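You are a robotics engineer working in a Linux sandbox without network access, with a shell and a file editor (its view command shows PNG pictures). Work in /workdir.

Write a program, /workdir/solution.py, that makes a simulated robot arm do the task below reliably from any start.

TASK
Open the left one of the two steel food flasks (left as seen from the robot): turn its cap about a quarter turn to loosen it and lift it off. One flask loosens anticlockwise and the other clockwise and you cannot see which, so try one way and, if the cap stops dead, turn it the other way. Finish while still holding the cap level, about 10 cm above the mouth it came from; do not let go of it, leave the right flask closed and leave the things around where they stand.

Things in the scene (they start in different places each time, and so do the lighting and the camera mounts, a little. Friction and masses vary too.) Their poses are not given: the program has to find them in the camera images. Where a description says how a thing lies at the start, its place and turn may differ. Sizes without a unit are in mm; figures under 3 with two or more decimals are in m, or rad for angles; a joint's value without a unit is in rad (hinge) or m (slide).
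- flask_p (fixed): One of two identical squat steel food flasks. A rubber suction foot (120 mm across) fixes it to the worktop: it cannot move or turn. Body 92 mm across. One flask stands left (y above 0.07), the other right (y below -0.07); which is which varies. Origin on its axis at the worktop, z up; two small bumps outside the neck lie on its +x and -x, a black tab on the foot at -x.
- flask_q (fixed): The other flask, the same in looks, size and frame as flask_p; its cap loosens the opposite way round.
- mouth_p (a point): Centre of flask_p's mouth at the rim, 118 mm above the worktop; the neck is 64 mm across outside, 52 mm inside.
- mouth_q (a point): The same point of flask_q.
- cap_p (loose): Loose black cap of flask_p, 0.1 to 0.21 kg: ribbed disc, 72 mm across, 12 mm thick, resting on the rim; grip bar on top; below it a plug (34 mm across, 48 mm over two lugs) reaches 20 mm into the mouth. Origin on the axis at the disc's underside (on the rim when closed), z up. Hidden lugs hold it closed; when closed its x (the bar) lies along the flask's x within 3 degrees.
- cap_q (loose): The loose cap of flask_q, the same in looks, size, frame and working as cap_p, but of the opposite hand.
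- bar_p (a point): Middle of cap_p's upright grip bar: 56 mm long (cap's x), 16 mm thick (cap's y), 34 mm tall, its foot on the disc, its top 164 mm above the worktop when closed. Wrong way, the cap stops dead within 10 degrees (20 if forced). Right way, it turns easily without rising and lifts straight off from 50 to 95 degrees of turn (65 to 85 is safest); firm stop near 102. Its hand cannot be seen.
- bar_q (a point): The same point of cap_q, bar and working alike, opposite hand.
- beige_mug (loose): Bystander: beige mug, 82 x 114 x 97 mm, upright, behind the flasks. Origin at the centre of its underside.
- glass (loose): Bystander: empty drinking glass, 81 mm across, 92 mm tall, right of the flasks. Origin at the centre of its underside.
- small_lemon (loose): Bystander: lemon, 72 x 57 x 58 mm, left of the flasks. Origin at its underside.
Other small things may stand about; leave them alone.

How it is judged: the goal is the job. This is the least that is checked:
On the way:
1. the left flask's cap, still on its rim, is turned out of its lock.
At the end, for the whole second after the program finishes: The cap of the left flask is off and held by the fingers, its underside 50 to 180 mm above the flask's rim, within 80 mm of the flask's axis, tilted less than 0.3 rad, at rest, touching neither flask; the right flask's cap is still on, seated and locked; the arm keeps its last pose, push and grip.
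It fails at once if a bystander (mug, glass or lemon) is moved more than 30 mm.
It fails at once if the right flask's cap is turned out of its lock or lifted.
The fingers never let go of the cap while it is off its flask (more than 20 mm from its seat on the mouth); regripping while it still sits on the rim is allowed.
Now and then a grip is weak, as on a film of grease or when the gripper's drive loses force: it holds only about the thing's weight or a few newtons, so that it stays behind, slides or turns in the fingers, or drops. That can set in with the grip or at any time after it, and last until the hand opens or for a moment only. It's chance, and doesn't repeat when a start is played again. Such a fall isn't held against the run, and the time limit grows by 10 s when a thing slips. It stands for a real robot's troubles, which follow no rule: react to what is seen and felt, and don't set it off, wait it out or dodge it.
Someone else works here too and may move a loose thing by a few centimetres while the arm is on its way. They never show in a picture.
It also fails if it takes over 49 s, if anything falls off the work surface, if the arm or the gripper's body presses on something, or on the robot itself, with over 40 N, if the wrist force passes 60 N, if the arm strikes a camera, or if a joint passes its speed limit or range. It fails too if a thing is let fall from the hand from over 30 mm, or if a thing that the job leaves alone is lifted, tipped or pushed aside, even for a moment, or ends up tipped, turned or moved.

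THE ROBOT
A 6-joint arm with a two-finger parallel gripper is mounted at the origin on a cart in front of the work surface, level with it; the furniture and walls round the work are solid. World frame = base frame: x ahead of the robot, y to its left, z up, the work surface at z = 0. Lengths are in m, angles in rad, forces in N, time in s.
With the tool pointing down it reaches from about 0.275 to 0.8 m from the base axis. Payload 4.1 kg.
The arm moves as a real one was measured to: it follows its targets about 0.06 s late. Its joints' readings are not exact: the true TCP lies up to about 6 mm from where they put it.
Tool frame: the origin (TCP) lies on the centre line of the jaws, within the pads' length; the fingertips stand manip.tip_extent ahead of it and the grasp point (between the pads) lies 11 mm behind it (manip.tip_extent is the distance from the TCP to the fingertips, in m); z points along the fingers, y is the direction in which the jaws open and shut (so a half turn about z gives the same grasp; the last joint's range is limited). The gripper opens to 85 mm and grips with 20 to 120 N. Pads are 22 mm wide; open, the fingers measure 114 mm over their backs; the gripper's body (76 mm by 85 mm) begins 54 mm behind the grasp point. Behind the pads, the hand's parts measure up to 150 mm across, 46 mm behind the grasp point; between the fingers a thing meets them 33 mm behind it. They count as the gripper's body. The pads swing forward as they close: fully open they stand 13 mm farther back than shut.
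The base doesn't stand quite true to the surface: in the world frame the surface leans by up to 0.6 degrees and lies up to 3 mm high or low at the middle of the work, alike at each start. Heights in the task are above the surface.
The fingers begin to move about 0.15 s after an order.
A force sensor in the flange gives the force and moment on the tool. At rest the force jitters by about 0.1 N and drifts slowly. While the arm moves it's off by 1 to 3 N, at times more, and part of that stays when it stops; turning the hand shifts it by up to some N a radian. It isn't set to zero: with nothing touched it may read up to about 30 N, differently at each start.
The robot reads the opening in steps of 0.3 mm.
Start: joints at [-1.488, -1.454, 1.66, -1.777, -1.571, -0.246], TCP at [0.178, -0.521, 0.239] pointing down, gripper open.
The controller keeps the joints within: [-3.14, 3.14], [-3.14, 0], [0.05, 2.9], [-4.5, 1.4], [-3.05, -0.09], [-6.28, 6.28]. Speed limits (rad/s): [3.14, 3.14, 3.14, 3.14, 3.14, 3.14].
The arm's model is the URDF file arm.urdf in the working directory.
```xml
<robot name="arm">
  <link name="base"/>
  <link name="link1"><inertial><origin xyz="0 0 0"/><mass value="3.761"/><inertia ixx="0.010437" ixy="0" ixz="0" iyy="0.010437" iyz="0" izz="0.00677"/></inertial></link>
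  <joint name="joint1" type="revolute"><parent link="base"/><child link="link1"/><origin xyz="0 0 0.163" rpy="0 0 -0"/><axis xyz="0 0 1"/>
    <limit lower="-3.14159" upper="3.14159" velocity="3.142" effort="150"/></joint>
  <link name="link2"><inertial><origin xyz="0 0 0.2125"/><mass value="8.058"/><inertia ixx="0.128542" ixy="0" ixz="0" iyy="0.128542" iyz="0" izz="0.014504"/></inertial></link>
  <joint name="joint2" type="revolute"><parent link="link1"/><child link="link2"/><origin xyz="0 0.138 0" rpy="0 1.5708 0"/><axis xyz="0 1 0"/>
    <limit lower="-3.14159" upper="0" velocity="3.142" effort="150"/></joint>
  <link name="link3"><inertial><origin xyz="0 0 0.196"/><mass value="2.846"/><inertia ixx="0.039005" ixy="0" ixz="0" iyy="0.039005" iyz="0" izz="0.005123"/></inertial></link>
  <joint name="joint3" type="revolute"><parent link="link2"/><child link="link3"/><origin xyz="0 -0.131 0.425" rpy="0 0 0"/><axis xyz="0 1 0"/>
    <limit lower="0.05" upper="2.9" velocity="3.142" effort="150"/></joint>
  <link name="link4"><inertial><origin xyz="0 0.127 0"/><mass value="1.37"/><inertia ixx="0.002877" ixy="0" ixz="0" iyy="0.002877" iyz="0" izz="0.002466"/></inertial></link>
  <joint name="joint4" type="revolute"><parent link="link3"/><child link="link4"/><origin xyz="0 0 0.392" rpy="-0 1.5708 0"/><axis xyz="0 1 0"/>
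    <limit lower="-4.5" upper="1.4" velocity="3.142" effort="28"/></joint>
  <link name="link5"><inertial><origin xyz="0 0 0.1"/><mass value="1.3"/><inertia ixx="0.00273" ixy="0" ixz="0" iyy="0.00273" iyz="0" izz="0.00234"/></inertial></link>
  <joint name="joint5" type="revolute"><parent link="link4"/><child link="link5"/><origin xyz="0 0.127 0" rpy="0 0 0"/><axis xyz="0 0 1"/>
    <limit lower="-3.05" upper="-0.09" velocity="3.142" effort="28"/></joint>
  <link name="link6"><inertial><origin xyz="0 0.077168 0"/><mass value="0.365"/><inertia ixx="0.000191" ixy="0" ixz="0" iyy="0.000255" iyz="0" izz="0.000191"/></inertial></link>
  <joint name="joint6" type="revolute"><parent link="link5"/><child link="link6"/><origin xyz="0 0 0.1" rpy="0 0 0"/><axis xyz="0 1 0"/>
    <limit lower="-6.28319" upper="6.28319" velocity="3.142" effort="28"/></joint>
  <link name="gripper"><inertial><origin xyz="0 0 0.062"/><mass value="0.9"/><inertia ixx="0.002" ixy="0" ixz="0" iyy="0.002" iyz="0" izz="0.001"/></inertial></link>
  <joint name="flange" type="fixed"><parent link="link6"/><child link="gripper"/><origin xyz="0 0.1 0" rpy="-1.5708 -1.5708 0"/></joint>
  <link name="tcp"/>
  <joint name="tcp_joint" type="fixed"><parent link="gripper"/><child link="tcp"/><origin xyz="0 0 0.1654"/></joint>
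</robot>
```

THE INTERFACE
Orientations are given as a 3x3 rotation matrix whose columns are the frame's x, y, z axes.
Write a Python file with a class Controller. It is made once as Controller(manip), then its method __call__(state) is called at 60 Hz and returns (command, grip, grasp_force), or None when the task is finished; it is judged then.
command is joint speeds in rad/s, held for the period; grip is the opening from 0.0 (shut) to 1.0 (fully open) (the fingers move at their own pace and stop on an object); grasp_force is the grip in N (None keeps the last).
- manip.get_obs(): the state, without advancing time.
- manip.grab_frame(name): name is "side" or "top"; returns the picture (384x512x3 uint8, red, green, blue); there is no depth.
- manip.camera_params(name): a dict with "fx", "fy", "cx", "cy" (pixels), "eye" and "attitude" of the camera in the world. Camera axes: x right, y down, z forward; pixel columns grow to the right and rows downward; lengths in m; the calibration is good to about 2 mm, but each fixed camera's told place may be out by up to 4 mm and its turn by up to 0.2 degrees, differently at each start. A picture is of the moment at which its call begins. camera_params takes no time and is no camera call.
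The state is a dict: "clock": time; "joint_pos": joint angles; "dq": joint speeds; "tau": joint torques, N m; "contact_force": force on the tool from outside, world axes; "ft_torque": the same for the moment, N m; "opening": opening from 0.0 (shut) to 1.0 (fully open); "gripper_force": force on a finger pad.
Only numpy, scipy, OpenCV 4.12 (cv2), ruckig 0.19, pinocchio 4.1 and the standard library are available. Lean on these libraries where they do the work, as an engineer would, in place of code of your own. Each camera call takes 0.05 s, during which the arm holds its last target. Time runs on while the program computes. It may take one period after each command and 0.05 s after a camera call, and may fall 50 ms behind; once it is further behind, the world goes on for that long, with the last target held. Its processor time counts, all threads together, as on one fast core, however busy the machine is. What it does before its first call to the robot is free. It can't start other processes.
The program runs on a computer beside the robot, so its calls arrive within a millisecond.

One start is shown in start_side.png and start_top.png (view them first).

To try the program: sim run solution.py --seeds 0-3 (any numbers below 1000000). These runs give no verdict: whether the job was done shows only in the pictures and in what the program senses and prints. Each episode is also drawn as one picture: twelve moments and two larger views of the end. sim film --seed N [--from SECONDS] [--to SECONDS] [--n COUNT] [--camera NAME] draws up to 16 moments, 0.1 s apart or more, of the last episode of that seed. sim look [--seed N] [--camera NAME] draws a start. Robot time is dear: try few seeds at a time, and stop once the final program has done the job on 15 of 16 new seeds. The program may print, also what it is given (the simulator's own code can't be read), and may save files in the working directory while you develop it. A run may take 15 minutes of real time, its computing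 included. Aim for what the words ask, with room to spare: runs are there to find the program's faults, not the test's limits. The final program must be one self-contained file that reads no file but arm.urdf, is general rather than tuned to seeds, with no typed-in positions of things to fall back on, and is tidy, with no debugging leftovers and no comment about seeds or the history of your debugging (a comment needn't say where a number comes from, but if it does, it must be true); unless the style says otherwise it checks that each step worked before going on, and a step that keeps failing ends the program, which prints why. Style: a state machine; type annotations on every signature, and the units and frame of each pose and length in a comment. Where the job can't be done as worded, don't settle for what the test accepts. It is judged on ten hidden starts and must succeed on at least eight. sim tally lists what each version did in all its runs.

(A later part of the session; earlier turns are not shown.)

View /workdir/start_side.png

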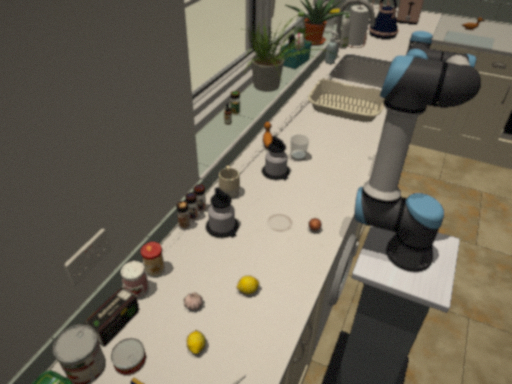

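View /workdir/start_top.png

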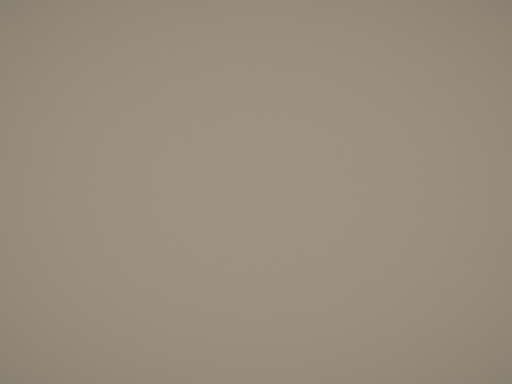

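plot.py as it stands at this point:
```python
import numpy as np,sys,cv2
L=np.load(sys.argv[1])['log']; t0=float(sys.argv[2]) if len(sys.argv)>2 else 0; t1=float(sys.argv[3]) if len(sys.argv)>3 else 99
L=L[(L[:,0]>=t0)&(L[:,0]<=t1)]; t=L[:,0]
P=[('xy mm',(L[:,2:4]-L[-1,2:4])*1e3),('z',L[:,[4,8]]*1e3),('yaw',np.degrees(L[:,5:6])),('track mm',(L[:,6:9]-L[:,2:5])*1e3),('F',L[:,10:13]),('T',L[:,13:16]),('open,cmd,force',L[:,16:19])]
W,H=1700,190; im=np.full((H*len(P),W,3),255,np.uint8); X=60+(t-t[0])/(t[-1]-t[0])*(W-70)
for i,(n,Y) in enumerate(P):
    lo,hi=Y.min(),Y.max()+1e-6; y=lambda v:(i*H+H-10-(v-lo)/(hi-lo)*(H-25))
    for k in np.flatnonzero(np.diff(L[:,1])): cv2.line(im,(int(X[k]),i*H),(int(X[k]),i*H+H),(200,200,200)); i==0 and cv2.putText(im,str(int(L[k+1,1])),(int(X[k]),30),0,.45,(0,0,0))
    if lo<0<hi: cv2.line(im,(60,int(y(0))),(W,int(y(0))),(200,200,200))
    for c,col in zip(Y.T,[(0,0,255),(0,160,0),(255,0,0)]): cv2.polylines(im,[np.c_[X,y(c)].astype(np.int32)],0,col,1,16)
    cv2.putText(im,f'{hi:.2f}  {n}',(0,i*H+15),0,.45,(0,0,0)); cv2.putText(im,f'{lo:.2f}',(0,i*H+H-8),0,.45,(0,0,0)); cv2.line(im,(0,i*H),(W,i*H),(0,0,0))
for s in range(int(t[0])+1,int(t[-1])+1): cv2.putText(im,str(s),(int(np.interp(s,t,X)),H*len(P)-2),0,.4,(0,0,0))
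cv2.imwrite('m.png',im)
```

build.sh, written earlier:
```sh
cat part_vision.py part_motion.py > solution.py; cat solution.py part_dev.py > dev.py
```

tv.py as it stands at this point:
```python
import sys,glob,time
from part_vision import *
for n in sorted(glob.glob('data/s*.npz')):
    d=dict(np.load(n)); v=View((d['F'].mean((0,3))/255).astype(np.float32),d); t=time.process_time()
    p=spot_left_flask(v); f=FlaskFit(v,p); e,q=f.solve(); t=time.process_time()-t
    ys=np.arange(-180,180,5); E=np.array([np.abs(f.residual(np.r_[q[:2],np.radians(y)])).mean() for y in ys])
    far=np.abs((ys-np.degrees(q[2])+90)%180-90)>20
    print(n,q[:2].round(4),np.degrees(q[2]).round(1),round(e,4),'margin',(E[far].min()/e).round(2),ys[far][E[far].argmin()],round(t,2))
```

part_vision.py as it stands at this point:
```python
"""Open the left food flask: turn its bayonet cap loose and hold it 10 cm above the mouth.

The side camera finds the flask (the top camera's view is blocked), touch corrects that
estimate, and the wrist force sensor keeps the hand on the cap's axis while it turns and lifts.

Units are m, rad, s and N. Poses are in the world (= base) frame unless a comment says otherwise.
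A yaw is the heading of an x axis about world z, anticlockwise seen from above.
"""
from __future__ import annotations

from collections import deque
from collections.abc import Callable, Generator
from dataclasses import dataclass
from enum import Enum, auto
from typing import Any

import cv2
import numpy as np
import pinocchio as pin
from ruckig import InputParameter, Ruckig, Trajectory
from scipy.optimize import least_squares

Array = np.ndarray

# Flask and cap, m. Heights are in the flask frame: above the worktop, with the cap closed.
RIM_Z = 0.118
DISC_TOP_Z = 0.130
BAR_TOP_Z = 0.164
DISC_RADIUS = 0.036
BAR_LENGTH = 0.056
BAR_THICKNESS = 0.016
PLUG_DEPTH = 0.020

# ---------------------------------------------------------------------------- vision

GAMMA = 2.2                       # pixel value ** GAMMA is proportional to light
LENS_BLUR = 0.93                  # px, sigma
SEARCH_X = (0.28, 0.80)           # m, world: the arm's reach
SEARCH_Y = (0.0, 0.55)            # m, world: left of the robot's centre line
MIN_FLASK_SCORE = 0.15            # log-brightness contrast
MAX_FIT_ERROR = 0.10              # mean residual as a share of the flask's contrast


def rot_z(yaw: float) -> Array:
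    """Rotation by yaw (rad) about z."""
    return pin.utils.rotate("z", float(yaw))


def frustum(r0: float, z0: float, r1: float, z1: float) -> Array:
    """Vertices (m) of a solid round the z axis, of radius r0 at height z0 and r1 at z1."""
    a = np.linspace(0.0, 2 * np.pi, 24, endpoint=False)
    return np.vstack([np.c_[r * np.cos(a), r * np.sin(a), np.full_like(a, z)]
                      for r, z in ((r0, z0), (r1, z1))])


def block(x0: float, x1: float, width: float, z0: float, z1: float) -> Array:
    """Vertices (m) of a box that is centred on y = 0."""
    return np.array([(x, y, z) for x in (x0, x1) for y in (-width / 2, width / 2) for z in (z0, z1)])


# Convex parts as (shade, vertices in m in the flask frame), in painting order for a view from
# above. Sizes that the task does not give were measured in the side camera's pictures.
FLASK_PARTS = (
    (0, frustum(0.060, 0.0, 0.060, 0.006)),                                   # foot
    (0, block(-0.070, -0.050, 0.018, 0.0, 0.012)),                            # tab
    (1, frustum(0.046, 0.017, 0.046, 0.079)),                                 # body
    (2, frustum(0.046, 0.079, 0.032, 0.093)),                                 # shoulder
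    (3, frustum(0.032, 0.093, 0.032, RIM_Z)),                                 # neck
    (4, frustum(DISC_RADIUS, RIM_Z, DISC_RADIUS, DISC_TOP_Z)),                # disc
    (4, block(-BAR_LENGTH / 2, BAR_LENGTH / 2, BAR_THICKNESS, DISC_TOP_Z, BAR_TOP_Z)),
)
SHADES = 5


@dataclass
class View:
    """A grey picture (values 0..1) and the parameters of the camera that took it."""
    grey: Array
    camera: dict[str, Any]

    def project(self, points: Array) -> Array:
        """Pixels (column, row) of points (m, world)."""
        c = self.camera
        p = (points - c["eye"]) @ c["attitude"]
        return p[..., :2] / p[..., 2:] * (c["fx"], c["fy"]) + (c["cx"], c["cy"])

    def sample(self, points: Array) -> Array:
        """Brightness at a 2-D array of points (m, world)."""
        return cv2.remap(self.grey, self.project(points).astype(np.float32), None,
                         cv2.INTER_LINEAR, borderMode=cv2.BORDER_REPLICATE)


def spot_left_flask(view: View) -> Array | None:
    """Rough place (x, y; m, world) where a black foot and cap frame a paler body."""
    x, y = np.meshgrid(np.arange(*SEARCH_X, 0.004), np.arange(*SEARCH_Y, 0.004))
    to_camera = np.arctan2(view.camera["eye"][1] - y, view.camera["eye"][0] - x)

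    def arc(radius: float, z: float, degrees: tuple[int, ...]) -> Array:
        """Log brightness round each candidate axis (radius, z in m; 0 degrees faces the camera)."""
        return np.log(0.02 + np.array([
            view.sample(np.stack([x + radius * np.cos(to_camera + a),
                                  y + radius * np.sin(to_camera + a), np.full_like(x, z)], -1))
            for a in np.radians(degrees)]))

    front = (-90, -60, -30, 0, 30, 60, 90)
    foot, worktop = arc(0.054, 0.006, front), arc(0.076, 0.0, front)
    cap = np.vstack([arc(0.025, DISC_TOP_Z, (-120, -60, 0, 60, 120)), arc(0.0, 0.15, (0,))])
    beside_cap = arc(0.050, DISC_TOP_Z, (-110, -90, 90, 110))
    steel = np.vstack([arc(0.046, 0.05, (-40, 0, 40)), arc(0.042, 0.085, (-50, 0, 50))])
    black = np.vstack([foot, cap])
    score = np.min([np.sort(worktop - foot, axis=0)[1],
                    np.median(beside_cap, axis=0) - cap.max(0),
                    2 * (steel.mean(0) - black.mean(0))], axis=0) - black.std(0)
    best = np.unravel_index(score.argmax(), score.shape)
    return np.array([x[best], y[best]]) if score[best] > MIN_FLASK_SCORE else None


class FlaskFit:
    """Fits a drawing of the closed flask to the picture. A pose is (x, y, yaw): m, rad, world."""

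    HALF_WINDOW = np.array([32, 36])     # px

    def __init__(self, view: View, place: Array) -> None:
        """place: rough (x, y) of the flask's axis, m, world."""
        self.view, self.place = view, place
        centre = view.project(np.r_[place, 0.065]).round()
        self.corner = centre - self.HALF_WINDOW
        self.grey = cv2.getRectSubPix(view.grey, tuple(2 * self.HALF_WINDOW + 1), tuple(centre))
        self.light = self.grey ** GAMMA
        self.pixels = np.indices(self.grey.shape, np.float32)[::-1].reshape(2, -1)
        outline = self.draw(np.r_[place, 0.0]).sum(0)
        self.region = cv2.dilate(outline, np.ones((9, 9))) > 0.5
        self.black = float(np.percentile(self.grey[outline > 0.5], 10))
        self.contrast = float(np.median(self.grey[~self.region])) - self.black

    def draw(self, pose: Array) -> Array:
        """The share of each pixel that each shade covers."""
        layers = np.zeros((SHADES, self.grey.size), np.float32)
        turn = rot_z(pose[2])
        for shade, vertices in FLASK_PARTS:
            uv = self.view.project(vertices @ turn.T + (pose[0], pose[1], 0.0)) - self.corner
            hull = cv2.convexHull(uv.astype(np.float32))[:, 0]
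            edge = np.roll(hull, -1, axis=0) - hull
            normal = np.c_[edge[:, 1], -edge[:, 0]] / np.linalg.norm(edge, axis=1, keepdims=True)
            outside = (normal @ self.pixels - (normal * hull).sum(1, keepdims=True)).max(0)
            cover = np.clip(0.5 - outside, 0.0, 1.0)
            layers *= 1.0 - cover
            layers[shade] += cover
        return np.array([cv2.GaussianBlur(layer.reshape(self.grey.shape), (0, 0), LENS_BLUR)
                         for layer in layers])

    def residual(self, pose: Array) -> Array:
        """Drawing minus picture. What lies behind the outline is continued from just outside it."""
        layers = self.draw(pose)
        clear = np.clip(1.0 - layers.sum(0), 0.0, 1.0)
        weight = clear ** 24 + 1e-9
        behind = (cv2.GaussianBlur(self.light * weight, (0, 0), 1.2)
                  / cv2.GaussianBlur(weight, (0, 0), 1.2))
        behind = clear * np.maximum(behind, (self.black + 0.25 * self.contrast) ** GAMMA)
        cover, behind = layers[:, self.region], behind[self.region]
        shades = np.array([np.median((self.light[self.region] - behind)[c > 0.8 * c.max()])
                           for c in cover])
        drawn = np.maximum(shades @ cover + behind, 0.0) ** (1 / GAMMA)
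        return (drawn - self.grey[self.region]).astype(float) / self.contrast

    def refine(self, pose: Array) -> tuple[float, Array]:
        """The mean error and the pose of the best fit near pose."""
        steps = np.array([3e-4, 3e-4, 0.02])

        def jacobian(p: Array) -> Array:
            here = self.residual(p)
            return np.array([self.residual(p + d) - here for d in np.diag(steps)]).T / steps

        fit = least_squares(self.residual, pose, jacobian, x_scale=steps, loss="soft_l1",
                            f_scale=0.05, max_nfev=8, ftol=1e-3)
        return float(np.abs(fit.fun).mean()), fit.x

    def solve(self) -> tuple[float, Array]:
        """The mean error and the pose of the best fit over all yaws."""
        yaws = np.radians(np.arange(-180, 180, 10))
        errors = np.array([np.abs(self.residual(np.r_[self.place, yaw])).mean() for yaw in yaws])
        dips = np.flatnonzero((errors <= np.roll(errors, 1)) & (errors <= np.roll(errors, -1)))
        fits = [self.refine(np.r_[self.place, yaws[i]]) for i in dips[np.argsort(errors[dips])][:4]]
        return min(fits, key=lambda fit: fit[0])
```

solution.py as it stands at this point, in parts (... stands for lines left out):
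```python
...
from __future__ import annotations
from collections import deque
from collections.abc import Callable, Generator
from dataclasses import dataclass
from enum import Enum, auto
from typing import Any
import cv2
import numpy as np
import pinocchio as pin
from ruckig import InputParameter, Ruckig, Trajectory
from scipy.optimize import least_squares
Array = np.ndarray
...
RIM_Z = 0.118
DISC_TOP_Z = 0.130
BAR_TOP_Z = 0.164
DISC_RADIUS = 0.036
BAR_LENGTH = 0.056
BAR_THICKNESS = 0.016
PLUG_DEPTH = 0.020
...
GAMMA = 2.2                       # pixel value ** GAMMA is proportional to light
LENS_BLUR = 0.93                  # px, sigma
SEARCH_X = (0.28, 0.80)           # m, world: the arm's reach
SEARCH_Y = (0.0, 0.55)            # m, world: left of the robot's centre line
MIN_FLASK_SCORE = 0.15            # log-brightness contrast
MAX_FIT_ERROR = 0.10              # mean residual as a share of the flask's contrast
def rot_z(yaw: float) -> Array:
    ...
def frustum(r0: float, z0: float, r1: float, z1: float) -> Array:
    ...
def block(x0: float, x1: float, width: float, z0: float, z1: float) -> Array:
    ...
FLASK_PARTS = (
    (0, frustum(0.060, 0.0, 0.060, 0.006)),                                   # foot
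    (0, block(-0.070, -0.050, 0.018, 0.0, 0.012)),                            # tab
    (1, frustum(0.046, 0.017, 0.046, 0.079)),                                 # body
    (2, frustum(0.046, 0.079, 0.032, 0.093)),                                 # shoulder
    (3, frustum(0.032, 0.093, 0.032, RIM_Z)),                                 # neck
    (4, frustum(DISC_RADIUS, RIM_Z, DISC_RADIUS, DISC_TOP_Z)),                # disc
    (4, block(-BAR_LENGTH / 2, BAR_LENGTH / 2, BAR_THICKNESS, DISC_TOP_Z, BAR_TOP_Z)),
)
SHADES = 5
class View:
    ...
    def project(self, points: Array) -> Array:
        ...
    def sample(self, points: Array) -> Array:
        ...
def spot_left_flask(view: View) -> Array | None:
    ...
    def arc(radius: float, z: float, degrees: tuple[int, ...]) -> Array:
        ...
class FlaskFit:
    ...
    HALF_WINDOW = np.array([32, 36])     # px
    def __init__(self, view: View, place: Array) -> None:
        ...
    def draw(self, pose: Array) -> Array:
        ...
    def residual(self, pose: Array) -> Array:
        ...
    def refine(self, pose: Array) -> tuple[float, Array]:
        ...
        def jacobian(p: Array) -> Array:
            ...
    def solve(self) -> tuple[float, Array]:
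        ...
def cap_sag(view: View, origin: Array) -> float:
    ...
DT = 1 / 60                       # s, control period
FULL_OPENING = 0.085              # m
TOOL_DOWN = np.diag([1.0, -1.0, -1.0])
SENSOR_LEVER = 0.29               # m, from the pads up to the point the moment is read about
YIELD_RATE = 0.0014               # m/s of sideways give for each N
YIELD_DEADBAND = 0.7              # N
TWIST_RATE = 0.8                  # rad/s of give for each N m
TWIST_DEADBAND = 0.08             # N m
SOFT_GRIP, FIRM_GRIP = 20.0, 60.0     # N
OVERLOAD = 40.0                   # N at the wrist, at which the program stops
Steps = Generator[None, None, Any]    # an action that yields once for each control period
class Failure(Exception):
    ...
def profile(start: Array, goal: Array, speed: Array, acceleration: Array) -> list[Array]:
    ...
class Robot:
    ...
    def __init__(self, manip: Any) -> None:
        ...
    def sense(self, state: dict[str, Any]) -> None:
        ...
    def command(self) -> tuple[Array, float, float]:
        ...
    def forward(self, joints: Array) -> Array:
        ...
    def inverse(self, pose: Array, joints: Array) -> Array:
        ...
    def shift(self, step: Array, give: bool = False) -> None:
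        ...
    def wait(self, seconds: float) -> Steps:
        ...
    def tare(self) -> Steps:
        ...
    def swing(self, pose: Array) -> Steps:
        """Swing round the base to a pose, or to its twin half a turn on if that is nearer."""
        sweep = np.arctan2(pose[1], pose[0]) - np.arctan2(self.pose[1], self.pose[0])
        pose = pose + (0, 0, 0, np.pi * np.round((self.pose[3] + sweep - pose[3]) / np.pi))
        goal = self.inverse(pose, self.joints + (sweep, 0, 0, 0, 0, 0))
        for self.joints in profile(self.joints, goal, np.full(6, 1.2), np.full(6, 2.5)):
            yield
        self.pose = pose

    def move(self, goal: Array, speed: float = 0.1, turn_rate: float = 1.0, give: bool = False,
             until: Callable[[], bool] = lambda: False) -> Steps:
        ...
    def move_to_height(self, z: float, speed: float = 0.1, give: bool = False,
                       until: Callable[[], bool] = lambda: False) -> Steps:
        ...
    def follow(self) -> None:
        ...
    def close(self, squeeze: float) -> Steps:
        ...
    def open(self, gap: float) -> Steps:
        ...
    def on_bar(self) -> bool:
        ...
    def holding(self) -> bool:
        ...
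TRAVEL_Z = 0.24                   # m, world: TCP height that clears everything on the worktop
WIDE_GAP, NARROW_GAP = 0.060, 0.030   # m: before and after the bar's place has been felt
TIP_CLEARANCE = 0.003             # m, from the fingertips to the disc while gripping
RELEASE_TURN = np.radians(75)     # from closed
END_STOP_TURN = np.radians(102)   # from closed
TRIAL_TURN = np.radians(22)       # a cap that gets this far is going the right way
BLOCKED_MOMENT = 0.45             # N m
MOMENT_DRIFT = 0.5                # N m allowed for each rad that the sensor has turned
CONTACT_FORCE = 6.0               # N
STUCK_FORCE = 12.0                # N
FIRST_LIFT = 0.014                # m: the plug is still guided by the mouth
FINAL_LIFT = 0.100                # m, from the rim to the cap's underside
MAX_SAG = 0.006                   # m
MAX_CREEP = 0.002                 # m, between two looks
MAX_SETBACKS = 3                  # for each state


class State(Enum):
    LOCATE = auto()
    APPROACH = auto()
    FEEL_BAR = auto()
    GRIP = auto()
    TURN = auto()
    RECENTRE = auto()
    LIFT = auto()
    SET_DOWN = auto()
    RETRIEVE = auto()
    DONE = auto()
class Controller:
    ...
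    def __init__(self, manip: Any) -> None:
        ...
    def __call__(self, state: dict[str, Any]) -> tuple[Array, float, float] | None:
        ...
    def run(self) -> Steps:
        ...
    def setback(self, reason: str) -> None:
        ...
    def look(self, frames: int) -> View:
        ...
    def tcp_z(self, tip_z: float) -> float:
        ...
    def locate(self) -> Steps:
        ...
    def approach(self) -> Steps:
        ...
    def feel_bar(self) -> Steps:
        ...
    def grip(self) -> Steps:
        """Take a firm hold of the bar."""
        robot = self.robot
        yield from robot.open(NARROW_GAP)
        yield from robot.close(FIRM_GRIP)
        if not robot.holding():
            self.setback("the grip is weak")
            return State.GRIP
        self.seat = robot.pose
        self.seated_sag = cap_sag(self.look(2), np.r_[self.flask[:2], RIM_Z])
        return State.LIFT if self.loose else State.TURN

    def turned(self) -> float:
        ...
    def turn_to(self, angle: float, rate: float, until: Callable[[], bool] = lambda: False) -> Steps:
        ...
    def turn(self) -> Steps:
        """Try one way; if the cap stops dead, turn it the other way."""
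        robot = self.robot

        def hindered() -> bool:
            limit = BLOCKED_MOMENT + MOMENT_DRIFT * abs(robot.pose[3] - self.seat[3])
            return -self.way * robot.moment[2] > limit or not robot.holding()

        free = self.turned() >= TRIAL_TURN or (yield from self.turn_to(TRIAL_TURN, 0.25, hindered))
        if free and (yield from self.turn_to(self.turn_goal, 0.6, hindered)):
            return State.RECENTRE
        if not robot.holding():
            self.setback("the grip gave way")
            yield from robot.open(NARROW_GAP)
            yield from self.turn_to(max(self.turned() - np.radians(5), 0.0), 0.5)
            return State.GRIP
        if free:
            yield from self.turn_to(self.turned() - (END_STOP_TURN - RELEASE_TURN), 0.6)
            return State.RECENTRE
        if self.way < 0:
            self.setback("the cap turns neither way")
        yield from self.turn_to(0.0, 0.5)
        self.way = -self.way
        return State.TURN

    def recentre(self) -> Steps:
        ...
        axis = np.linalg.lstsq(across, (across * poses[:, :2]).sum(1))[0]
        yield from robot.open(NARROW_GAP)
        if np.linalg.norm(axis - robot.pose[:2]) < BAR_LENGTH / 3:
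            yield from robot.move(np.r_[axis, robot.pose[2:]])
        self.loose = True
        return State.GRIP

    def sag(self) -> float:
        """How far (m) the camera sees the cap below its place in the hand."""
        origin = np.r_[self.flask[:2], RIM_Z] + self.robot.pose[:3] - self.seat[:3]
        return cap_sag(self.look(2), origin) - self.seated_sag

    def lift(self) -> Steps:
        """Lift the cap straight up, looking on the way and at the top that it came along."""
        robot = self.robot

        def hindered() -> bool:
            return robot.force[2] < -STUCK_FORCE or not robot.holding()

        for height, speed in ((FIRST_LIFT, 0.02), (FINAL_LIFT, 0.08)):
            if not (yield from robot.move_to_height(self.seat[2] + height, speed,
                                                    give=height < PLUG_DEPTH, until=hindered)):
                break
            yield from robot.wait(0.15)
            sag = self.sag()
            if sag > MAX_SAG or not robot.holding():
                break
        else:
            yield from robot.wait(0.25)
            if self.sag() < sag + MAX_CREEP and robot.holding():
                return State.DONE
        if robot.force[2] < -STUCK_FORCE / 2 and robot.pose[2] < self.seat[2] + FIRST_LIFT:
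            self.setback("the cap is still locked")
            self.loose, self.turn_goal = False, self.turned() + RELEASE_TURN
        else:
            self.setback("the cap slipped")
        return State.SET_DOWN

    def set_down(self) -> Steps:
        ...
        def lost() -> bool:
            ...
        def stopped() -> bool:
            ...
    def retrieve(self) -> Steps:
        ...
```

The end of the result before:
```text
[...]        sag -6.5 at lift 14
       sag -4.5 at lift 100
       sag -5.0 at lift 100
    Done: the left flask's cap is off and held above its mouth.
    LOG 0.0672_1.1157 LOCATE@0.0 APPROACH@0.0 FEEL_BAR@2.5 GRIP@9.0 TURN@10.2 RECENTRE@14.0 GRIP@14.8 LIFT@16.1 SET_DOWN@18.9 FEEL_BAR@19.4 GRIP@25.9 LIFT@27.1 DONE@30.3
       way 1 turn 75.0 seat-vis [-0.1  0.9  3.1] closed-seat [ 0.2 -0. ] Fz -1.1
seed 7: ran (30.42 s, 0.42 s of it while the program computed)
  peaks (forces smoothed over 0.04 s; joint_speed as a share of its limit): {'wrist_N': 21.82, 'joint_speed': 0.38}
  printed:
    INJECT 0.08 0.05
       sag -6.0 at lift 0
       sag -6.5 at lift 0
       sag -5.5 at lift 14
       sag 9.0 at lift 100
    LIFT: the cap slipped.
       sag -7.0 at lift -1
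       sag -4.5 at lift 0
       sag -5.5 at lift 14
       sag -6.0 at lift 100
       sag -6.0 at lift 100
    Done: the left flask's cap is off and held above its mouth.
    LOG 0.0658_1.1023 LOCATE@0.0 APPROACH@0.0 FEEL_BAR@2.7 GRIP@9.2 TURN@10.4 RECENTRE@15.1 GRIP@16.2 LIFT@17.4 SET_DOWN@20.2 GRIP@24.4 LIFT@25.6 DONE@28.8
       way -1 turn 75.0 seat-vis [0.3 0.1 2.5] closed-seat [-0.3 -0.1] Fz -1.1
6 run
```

```bash
cd /workdir; python plot.py logs/0.0856_1.1215.npz 15 25; sim film --seed 4 --from 18.2 --to 31.5 --n 12
```

View /workdir/m.png

```text
picture: /workdir/pics/part_0_4.png
```

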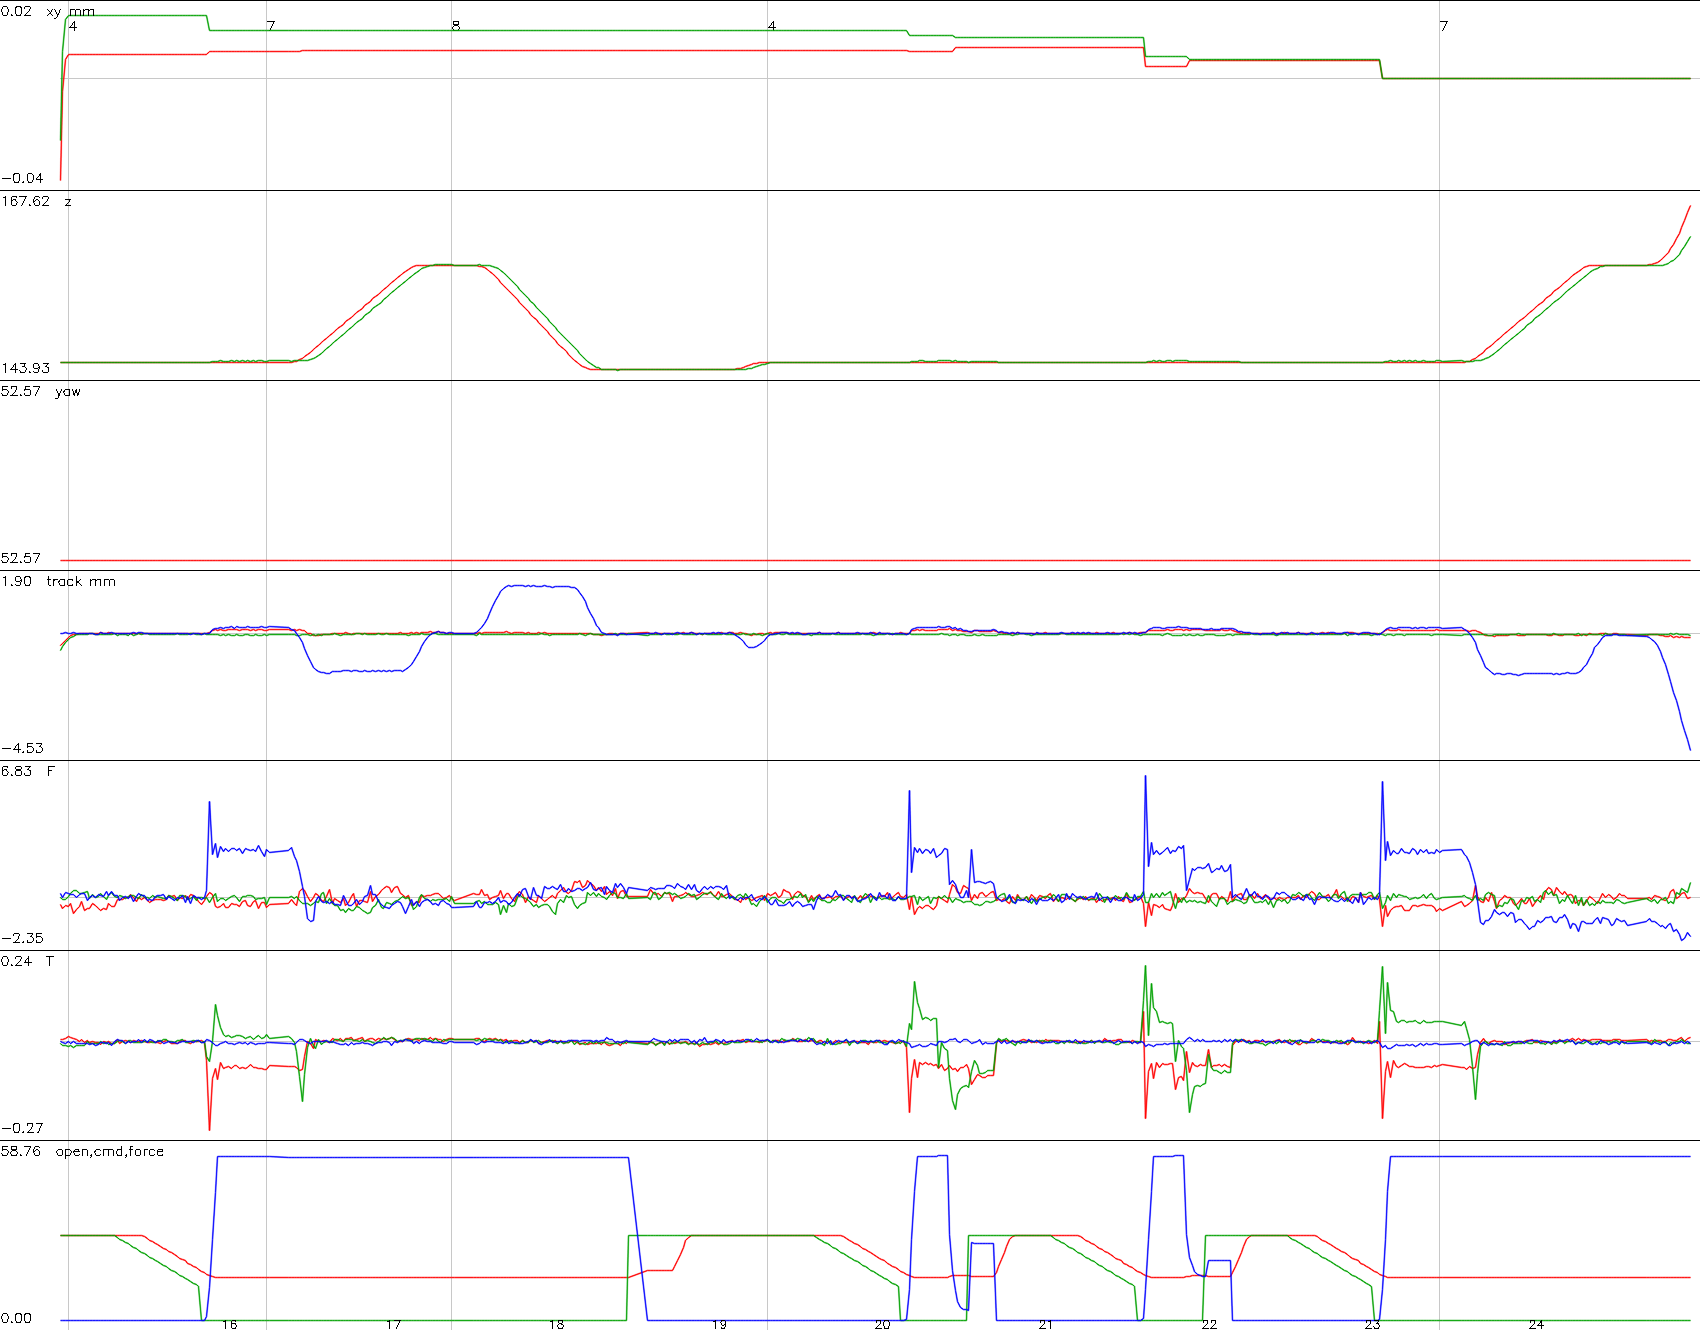

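View /workdir/pics/part_0_4.png

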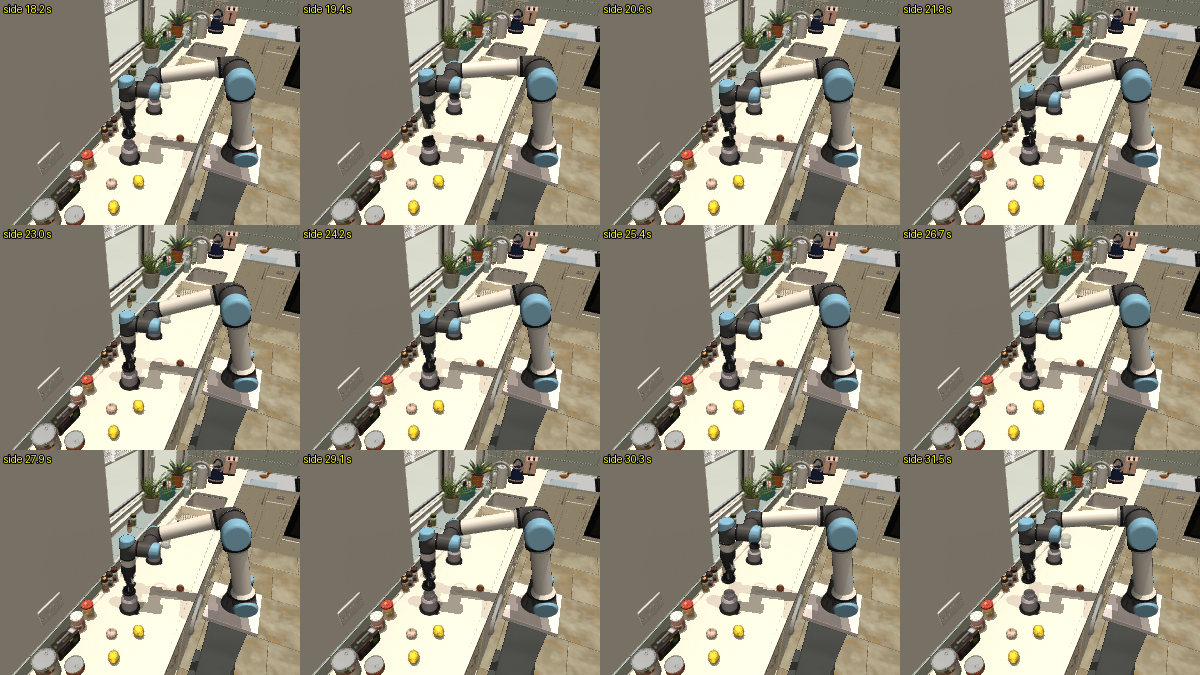

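```bash
cd /workdir; python - <<'E'
s=open('part_motion.py').read()
def R(a,b):
    global s
    assert s.count(a)==1,a
    s=s.replace(a,b)
R("""        for self.joints in profile(self.joints, goal, np.full(6, 1.2), np.full(6, 2.5)):
""","""        for joints in profile(self.joints, goal, np.full(6, 1.2), np.full(6, 2.5)):
            self.joints = joints
""")
R("MAX_SETBACKS = 3 ","MAX_SETBACKS = 4 ")
R("""self.seated_sag = cap_sag(self.look(2), np.r_[self.flask[:2], RIM_Z])""","""self.seated_sag = cap_sag(self.look(2), self.cap_origin())""")
R("""    def sag(self) -> float:
        \"\"\"How far (m) the camera sees the cap below its place in the hand.\"\"\"
        origin = np.r_[self.flask[:2], RIM_Z] + self.robot.pose[:3] - self.seat[:3]
        return cap_sag(self.look(2), origin) - self.seated_sag
""","""    def cap_origin(self) -> Array:
        \"\"\"Where the camera should see the gripped cap's origin (m, world).\"\"\"
        moved = self.robot.pose[:3] - np.r_[self.seat[:2], self.closed[2]]
        return np.r_[self.flask[:2], RIM_Z] + moved

    def sag(self) -> float:
        \"\"\"How far (m) the cap has slid down in the fingers since they gripped it.\"\"\"
        return cap_sag(self.look(2), self.cap_origin()) - self.seated_sag
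""")
a=s.index("        for height, speed in ((FIRST"); b=s.index("        if robot.force[2] < -STUCK_FORCE / 2")
s=s[:a]+'''        def raise_to(height: float, speed: float) -> Steps:
            """Lift to height (m above the seat) at speed (m/s). Returns whether the cap is held still."""
            if not (yield from robot.move_to_height(self.seat[2] + height, speed,
                                                    give=height < PLUG_DEPTH, until=hindered)):
                return False
            yield from robot.wait(0.15)
            sag = self.sag()
            if sag > MAX_SAG or hindered():
                return False
            yield from robot.wait(0.2)
            return self.sag() < sag + MAX_CREEP and not hindered()

        if (yield from raise_to(FIRST_LIFT, 0.02)) and (yield from raise_to(FINAL_LIFT, 0.08)):
            return State.DONE
'''+s[b:]
R("MAX_CREEP = 0.002  ","MAX_CREEP = 0.003  ")
R("""        if free:
            yield from self.turn_to(self.turned() - (END""","""        if free:    # the cap has met its end stop
            yield from self.turn_to(self.turned() - (END""")
R("""            self.setback("the cap is still locked")
""","""            self.setback("the cap is still locked")    # so turn on to the end stop and back from it
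""")
open('part_motion.py','w').write(s)
E
sed -i 's/^MAX_FIT_ERROR = 0.10 /MAX_FIT_ERROR = 0.15 /' part_vision.py; sh build.sh
cat > tv2.py <<'E'
import glob,solution as S,numpy as np
for n in sorted(glob.glob('data/s*.npz')):
    d=dict(np.load(n)); v=S.View((d['F'].mean((0,3))/255).astype(np.float32),d)
    S.SEARCH_Y=(-.45,0); p=S.spot_left_flask(v); S.SEARCH_Y=(.38,.55); o=S.spot_left_flask(v)
    if p is None: print(n,None,o); continue
    e,q=S.FlaskFit(v,p).solve(); print(n,q[:2].round(3),np.degrees(q[2]).round(1),round(e,3),'| clutter',o)
E
OMP_NUM_THREADS=1 python tv2.py
cat > part_inj2.py <<'E'

_D=Controller
class Controller(_D):
    def locate(s):
        n=yield from super().locate()
        k=int(np.argmin([abs(s.flask[1]-y) for y in (.319,.152,.080)]))
        s.flask=s.flask+[(.010,.012,.17),(-.009,-.013,-.17),(0,0,0)][k]
        if k==2: s.turn_goal=np.radians(33)
        print('INJECT',k); return n
E
cat dev.py part_inj2.py > inj.py; for s in 19 22 14; do sim run inj.py --seeds $s | grep -v drawn; done
```

```text
data/s00.npz [ 0.481 -0.137] 13.4 0.025 | clutter None
data/s01.npz [ 0.54  -0.088] 25.8 0.022 | clutter None
data/s02.npz [ 0.582 -0.048] -24.7 0.072 | clutter None
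data/s03.npz [ 0.415 -0.162] 4.2 0.019 | clutter None
data/s04.npz [ 0.598 -0.194] -18.4 0.029 | clutter None
data/s05.npz [ 0.437 -0.117] -11.5 0.026 | clutter None
data/s06.npz [ 0.689 -0.064] -9.7 0.053 | clutter None
data/s07.npz [ 0.561 -0.199] -15.9 0.027 | clutter None
data/s08.npz [ 0.485 -0.092] -7.4 0.025 | clutter None
data/s09.npz [ 0.498 -0.214] 14.9 0.027 | clutter None
data/s10.npz [ 0.482 -0.244] 19.9 0.023 | clutter None
data/s11.npz [ 0.388 -0.195] -19.6 0.06 | clutter None
data/s12.npz [ 0.586 -0.327] -18.7 0.023 | clutter None
data/s13.npz [ 0.467 -0.062] -14.0 0.024 | clutter None
data/s14.npz None None
data/s15.npz [ 0.475 -0.331] -8.3 0.022 | clutter None
data/s16.npz [ 0.476 -0.129] -8.9 0.025 | clutter None
data/s17.npz [ 0.496 -0.163] 6.1 0.026 | clutter None
data/s18.npz [ 0.566 -0.132] -23.3 0.027 | clutter None
data/s19.npz [ 0.525 -0.102] -25.5 0.026 | clutter None
data/s20.npz [ 0.582 -0.19 ] 1.3 0.029 | clutter None
data/s21.npz [ 0.473 -0.075] -23.0 0.025 | clutter None
data/s22.npz [ 0.546 -0.217] 9.7 0.024 | clutter None
data/s23.npz [ 0.561 -0.068] -15.4 0.079 | clutter None
seed 19: ran (23.04 s, 0.44 s of it while the program computed)
  peaks (forces smoothed over 0.04 s; joint_speed as a share of its limit): {'wrist_N': 10.14, 'joint_speed': 0.38}
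  printed:
    INJECT 0
       sag -8.5 at lift 0
       sag -8.0 at lift 0
       sag -7.0 at lift 14
       sag -9.5 at lift 14
       sag -5.0 at lift 100
       sag -5.0 at lift 100
    Done: the left flask's cap is off and held above its mouth.
    LOG 0.0706_1.1362 LOCATE@0.0 APPROACH@0.0 FEEL_BAR@2.6 GRIP@9.9 TURN@11.2 RECENTRE@15.4 GRIP@16.8 LIFT@18.0 DONE@21.4
       way -1 turn 75.0 seat-vis [-11.7 -11.9   2.8] closed-seat [13.6  2.5] Fz -2.0
1 run
seed 22: ran (23.37 s, 0.31 s of it while the program computed)
  peaks (forces smoothed over 0.04 s; joint_speed as a share of its limit): {'wrist_N': 16.0, 'joint_speed': 0.38}
  printed:
    INJECT 1
       sag 4.0 at lift 0
       sag 4.0 at lift 0
       sag 5.5 at lift 14
       sag 4.0 at lift 14
       sag 4.5 at lift 100
       sag 4.5 at lift 100
    Done: the left flask's cap is off and held above its mouth.
    LOG 0.0702_1.1042 LOCATE@0.0 APPROACH@0.0 FEEL_BAR@2.2 GRIP@9.4 TURN@10.7 RECENTRE@16.3 GRIP@17.1 LIFT@18.3 DONE@21.8
       way -1 turn 75.0 seat-vis [ 5.2 29.3  3.5] closed-seat [ -5.4 -20.3] Fz -1.4
1 run
seed 14: ran (30.84 s, 0.47 s of it while the program computed)
  peaks (forces smoothed over 0.04 s; joint_speed as a share of its limit): {'wrist_N': 17.44, 'joint_speed': 0.38}
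  printed:
    INJECT 2
       sag -6.0 at lift 0
       sag -6.0 at lift 0
    LIFT: the cap is still locked.
       sag -6.5 at lift -1
       sag -6.5 at lift 0
    GRIP: the grip is weak.
       sag -5.5 at lift 0
       sag -4.5 at lift 14
       sag -3.0 at lift 14
       sag -4.5 at lift 100
       sag -4.5 at lift 100
    Done: the left flask's cap is off and held above its mouth.
    LOG 0.0967_1.1366 LOCATE@0.0 APPROACH@0.0 FEEL_BAR@2.2 GRIP@8.6 TURN@9.8 RECENTRE@13.2 GRIP@14.3 LIFT@15.5 SET_DOWN@15.9 GRIP@17.2 TURN@18.4 RECENTRE@22.0 GRIP@23.1 LIFT@25.7 DONE@29.2
       way -1 turn 80.6 seat-vis [0.3 0.3 4.5] closed-seat [-0.4 -0.1] Fz -2.5
1 run
```

```bash
cd /workdir; python plot.py logs/0.0702_1.1042.npz 4; python -c "
import numpy as np,cv2
from solution import *
np.set_printoptions(precision=1,suppress=True)
T=[]
for n in ('0.0702_1.1042','0.0706_1.1362','0.0967_1.1366'):
    d=dict(np.load(f'logs/{n}.npz')); L=d['log']; print(d['flask']*[1e3,1e3,57.3])
    for k in np.flatnonzero(np.diff(L[:,1])): print(L[k,:2],L[k,2:6]*[1e3,1e3,1e3,57.3])
    u,v=View(None,d).project(np.r_[L[-1,2:4],.19]).astype(int)
    T.append(cv2.resize((255*(d['last'][v-50:v+55,u-38:u+38,::-1]/255)**.7).astype(np.uint8),None,fx=6,fy=6,interpolation=cv2.INTER_CUBIC))
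cv2.imwrite('m2.png',np.hstack(T))"
```

View /workdir/m.png

View /workdir/m2.png

```text
[400.4 138.5  10. ]
[0. 1.] [ 177.6 -520.5  239.3  -71.2]
[2.2 2. ] [ 177.6 -520.5  239.3  -71.2]
[9.4 3. ] [400.2 147.5 144.5  10.1]
[10.6  4. ] [399.9 148.1 144.5  10.2]
[16.3  5. ] [405.6 167.8 144.5 -65. ]
[17.1  6. ] [405.6 167.8 144.5 -65. ]
[18.3  4. ] [405.6 167.8 144.5 -65. ]
[21.8  7. ] [405.6 167.8 244.5 -65. ]
[626.3 331.2  11.6]
[0. 1.] [ 177.6 -520.5  239.3  -71.2]
[2.6 2. ] [ 177.6 -520.5  239.3  -71.2]
[9.9 3. ] [628.2 321.8 143.8  10.4]
[11.1  4. ] [628.3 321.3 143.8   8.6]
[15.4  5. ] [620.2 307.6 143.8 -64.6]
[16.7  6. ] [614.6 319.3 143.8 -64.6]
[18.  4.] [614.6 319.3 143.8 -64.6]
[21.4  7. ] [614.6 319.3 243.8 -64.6]
[513.7  80.1  14.2]
[0. 1.] [ 177.6 -520.5  239.3  -71.2]
[2.2 2. ] [ 177.6 -520.5  239.3  -71.2]
[8.6 3. ] [513.5  80.3 145.5  14.2]
[9.8 4. ] [513.4  80.4 145.5  14.1]
[13.2  5. ] [513.2  81.1 145.5 -18.8]
[14.3  6. ] [514.7  80.6 145.5 -18.8]
[15.5  4. ] [514.7  80.6 145.5 -18.8]
[15.9  7. ] [514.7  80.6 148.7 -18.8]
[17.2  8. ] [515.2  80.5 145.5 -18.8]
[18.4  4. ] [515.2  80.5 145.5 -18.8]
[22.  5.] [513.5  81.3 145.5 -66.4]
[23.  6.] [513.9  80.4 145.5 -66.4]
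[25.7  4. ] [513.9  80.4 145.5 -66.4]
[29.1  7. ] [513.9  80.4 245.5 -66.4]
```

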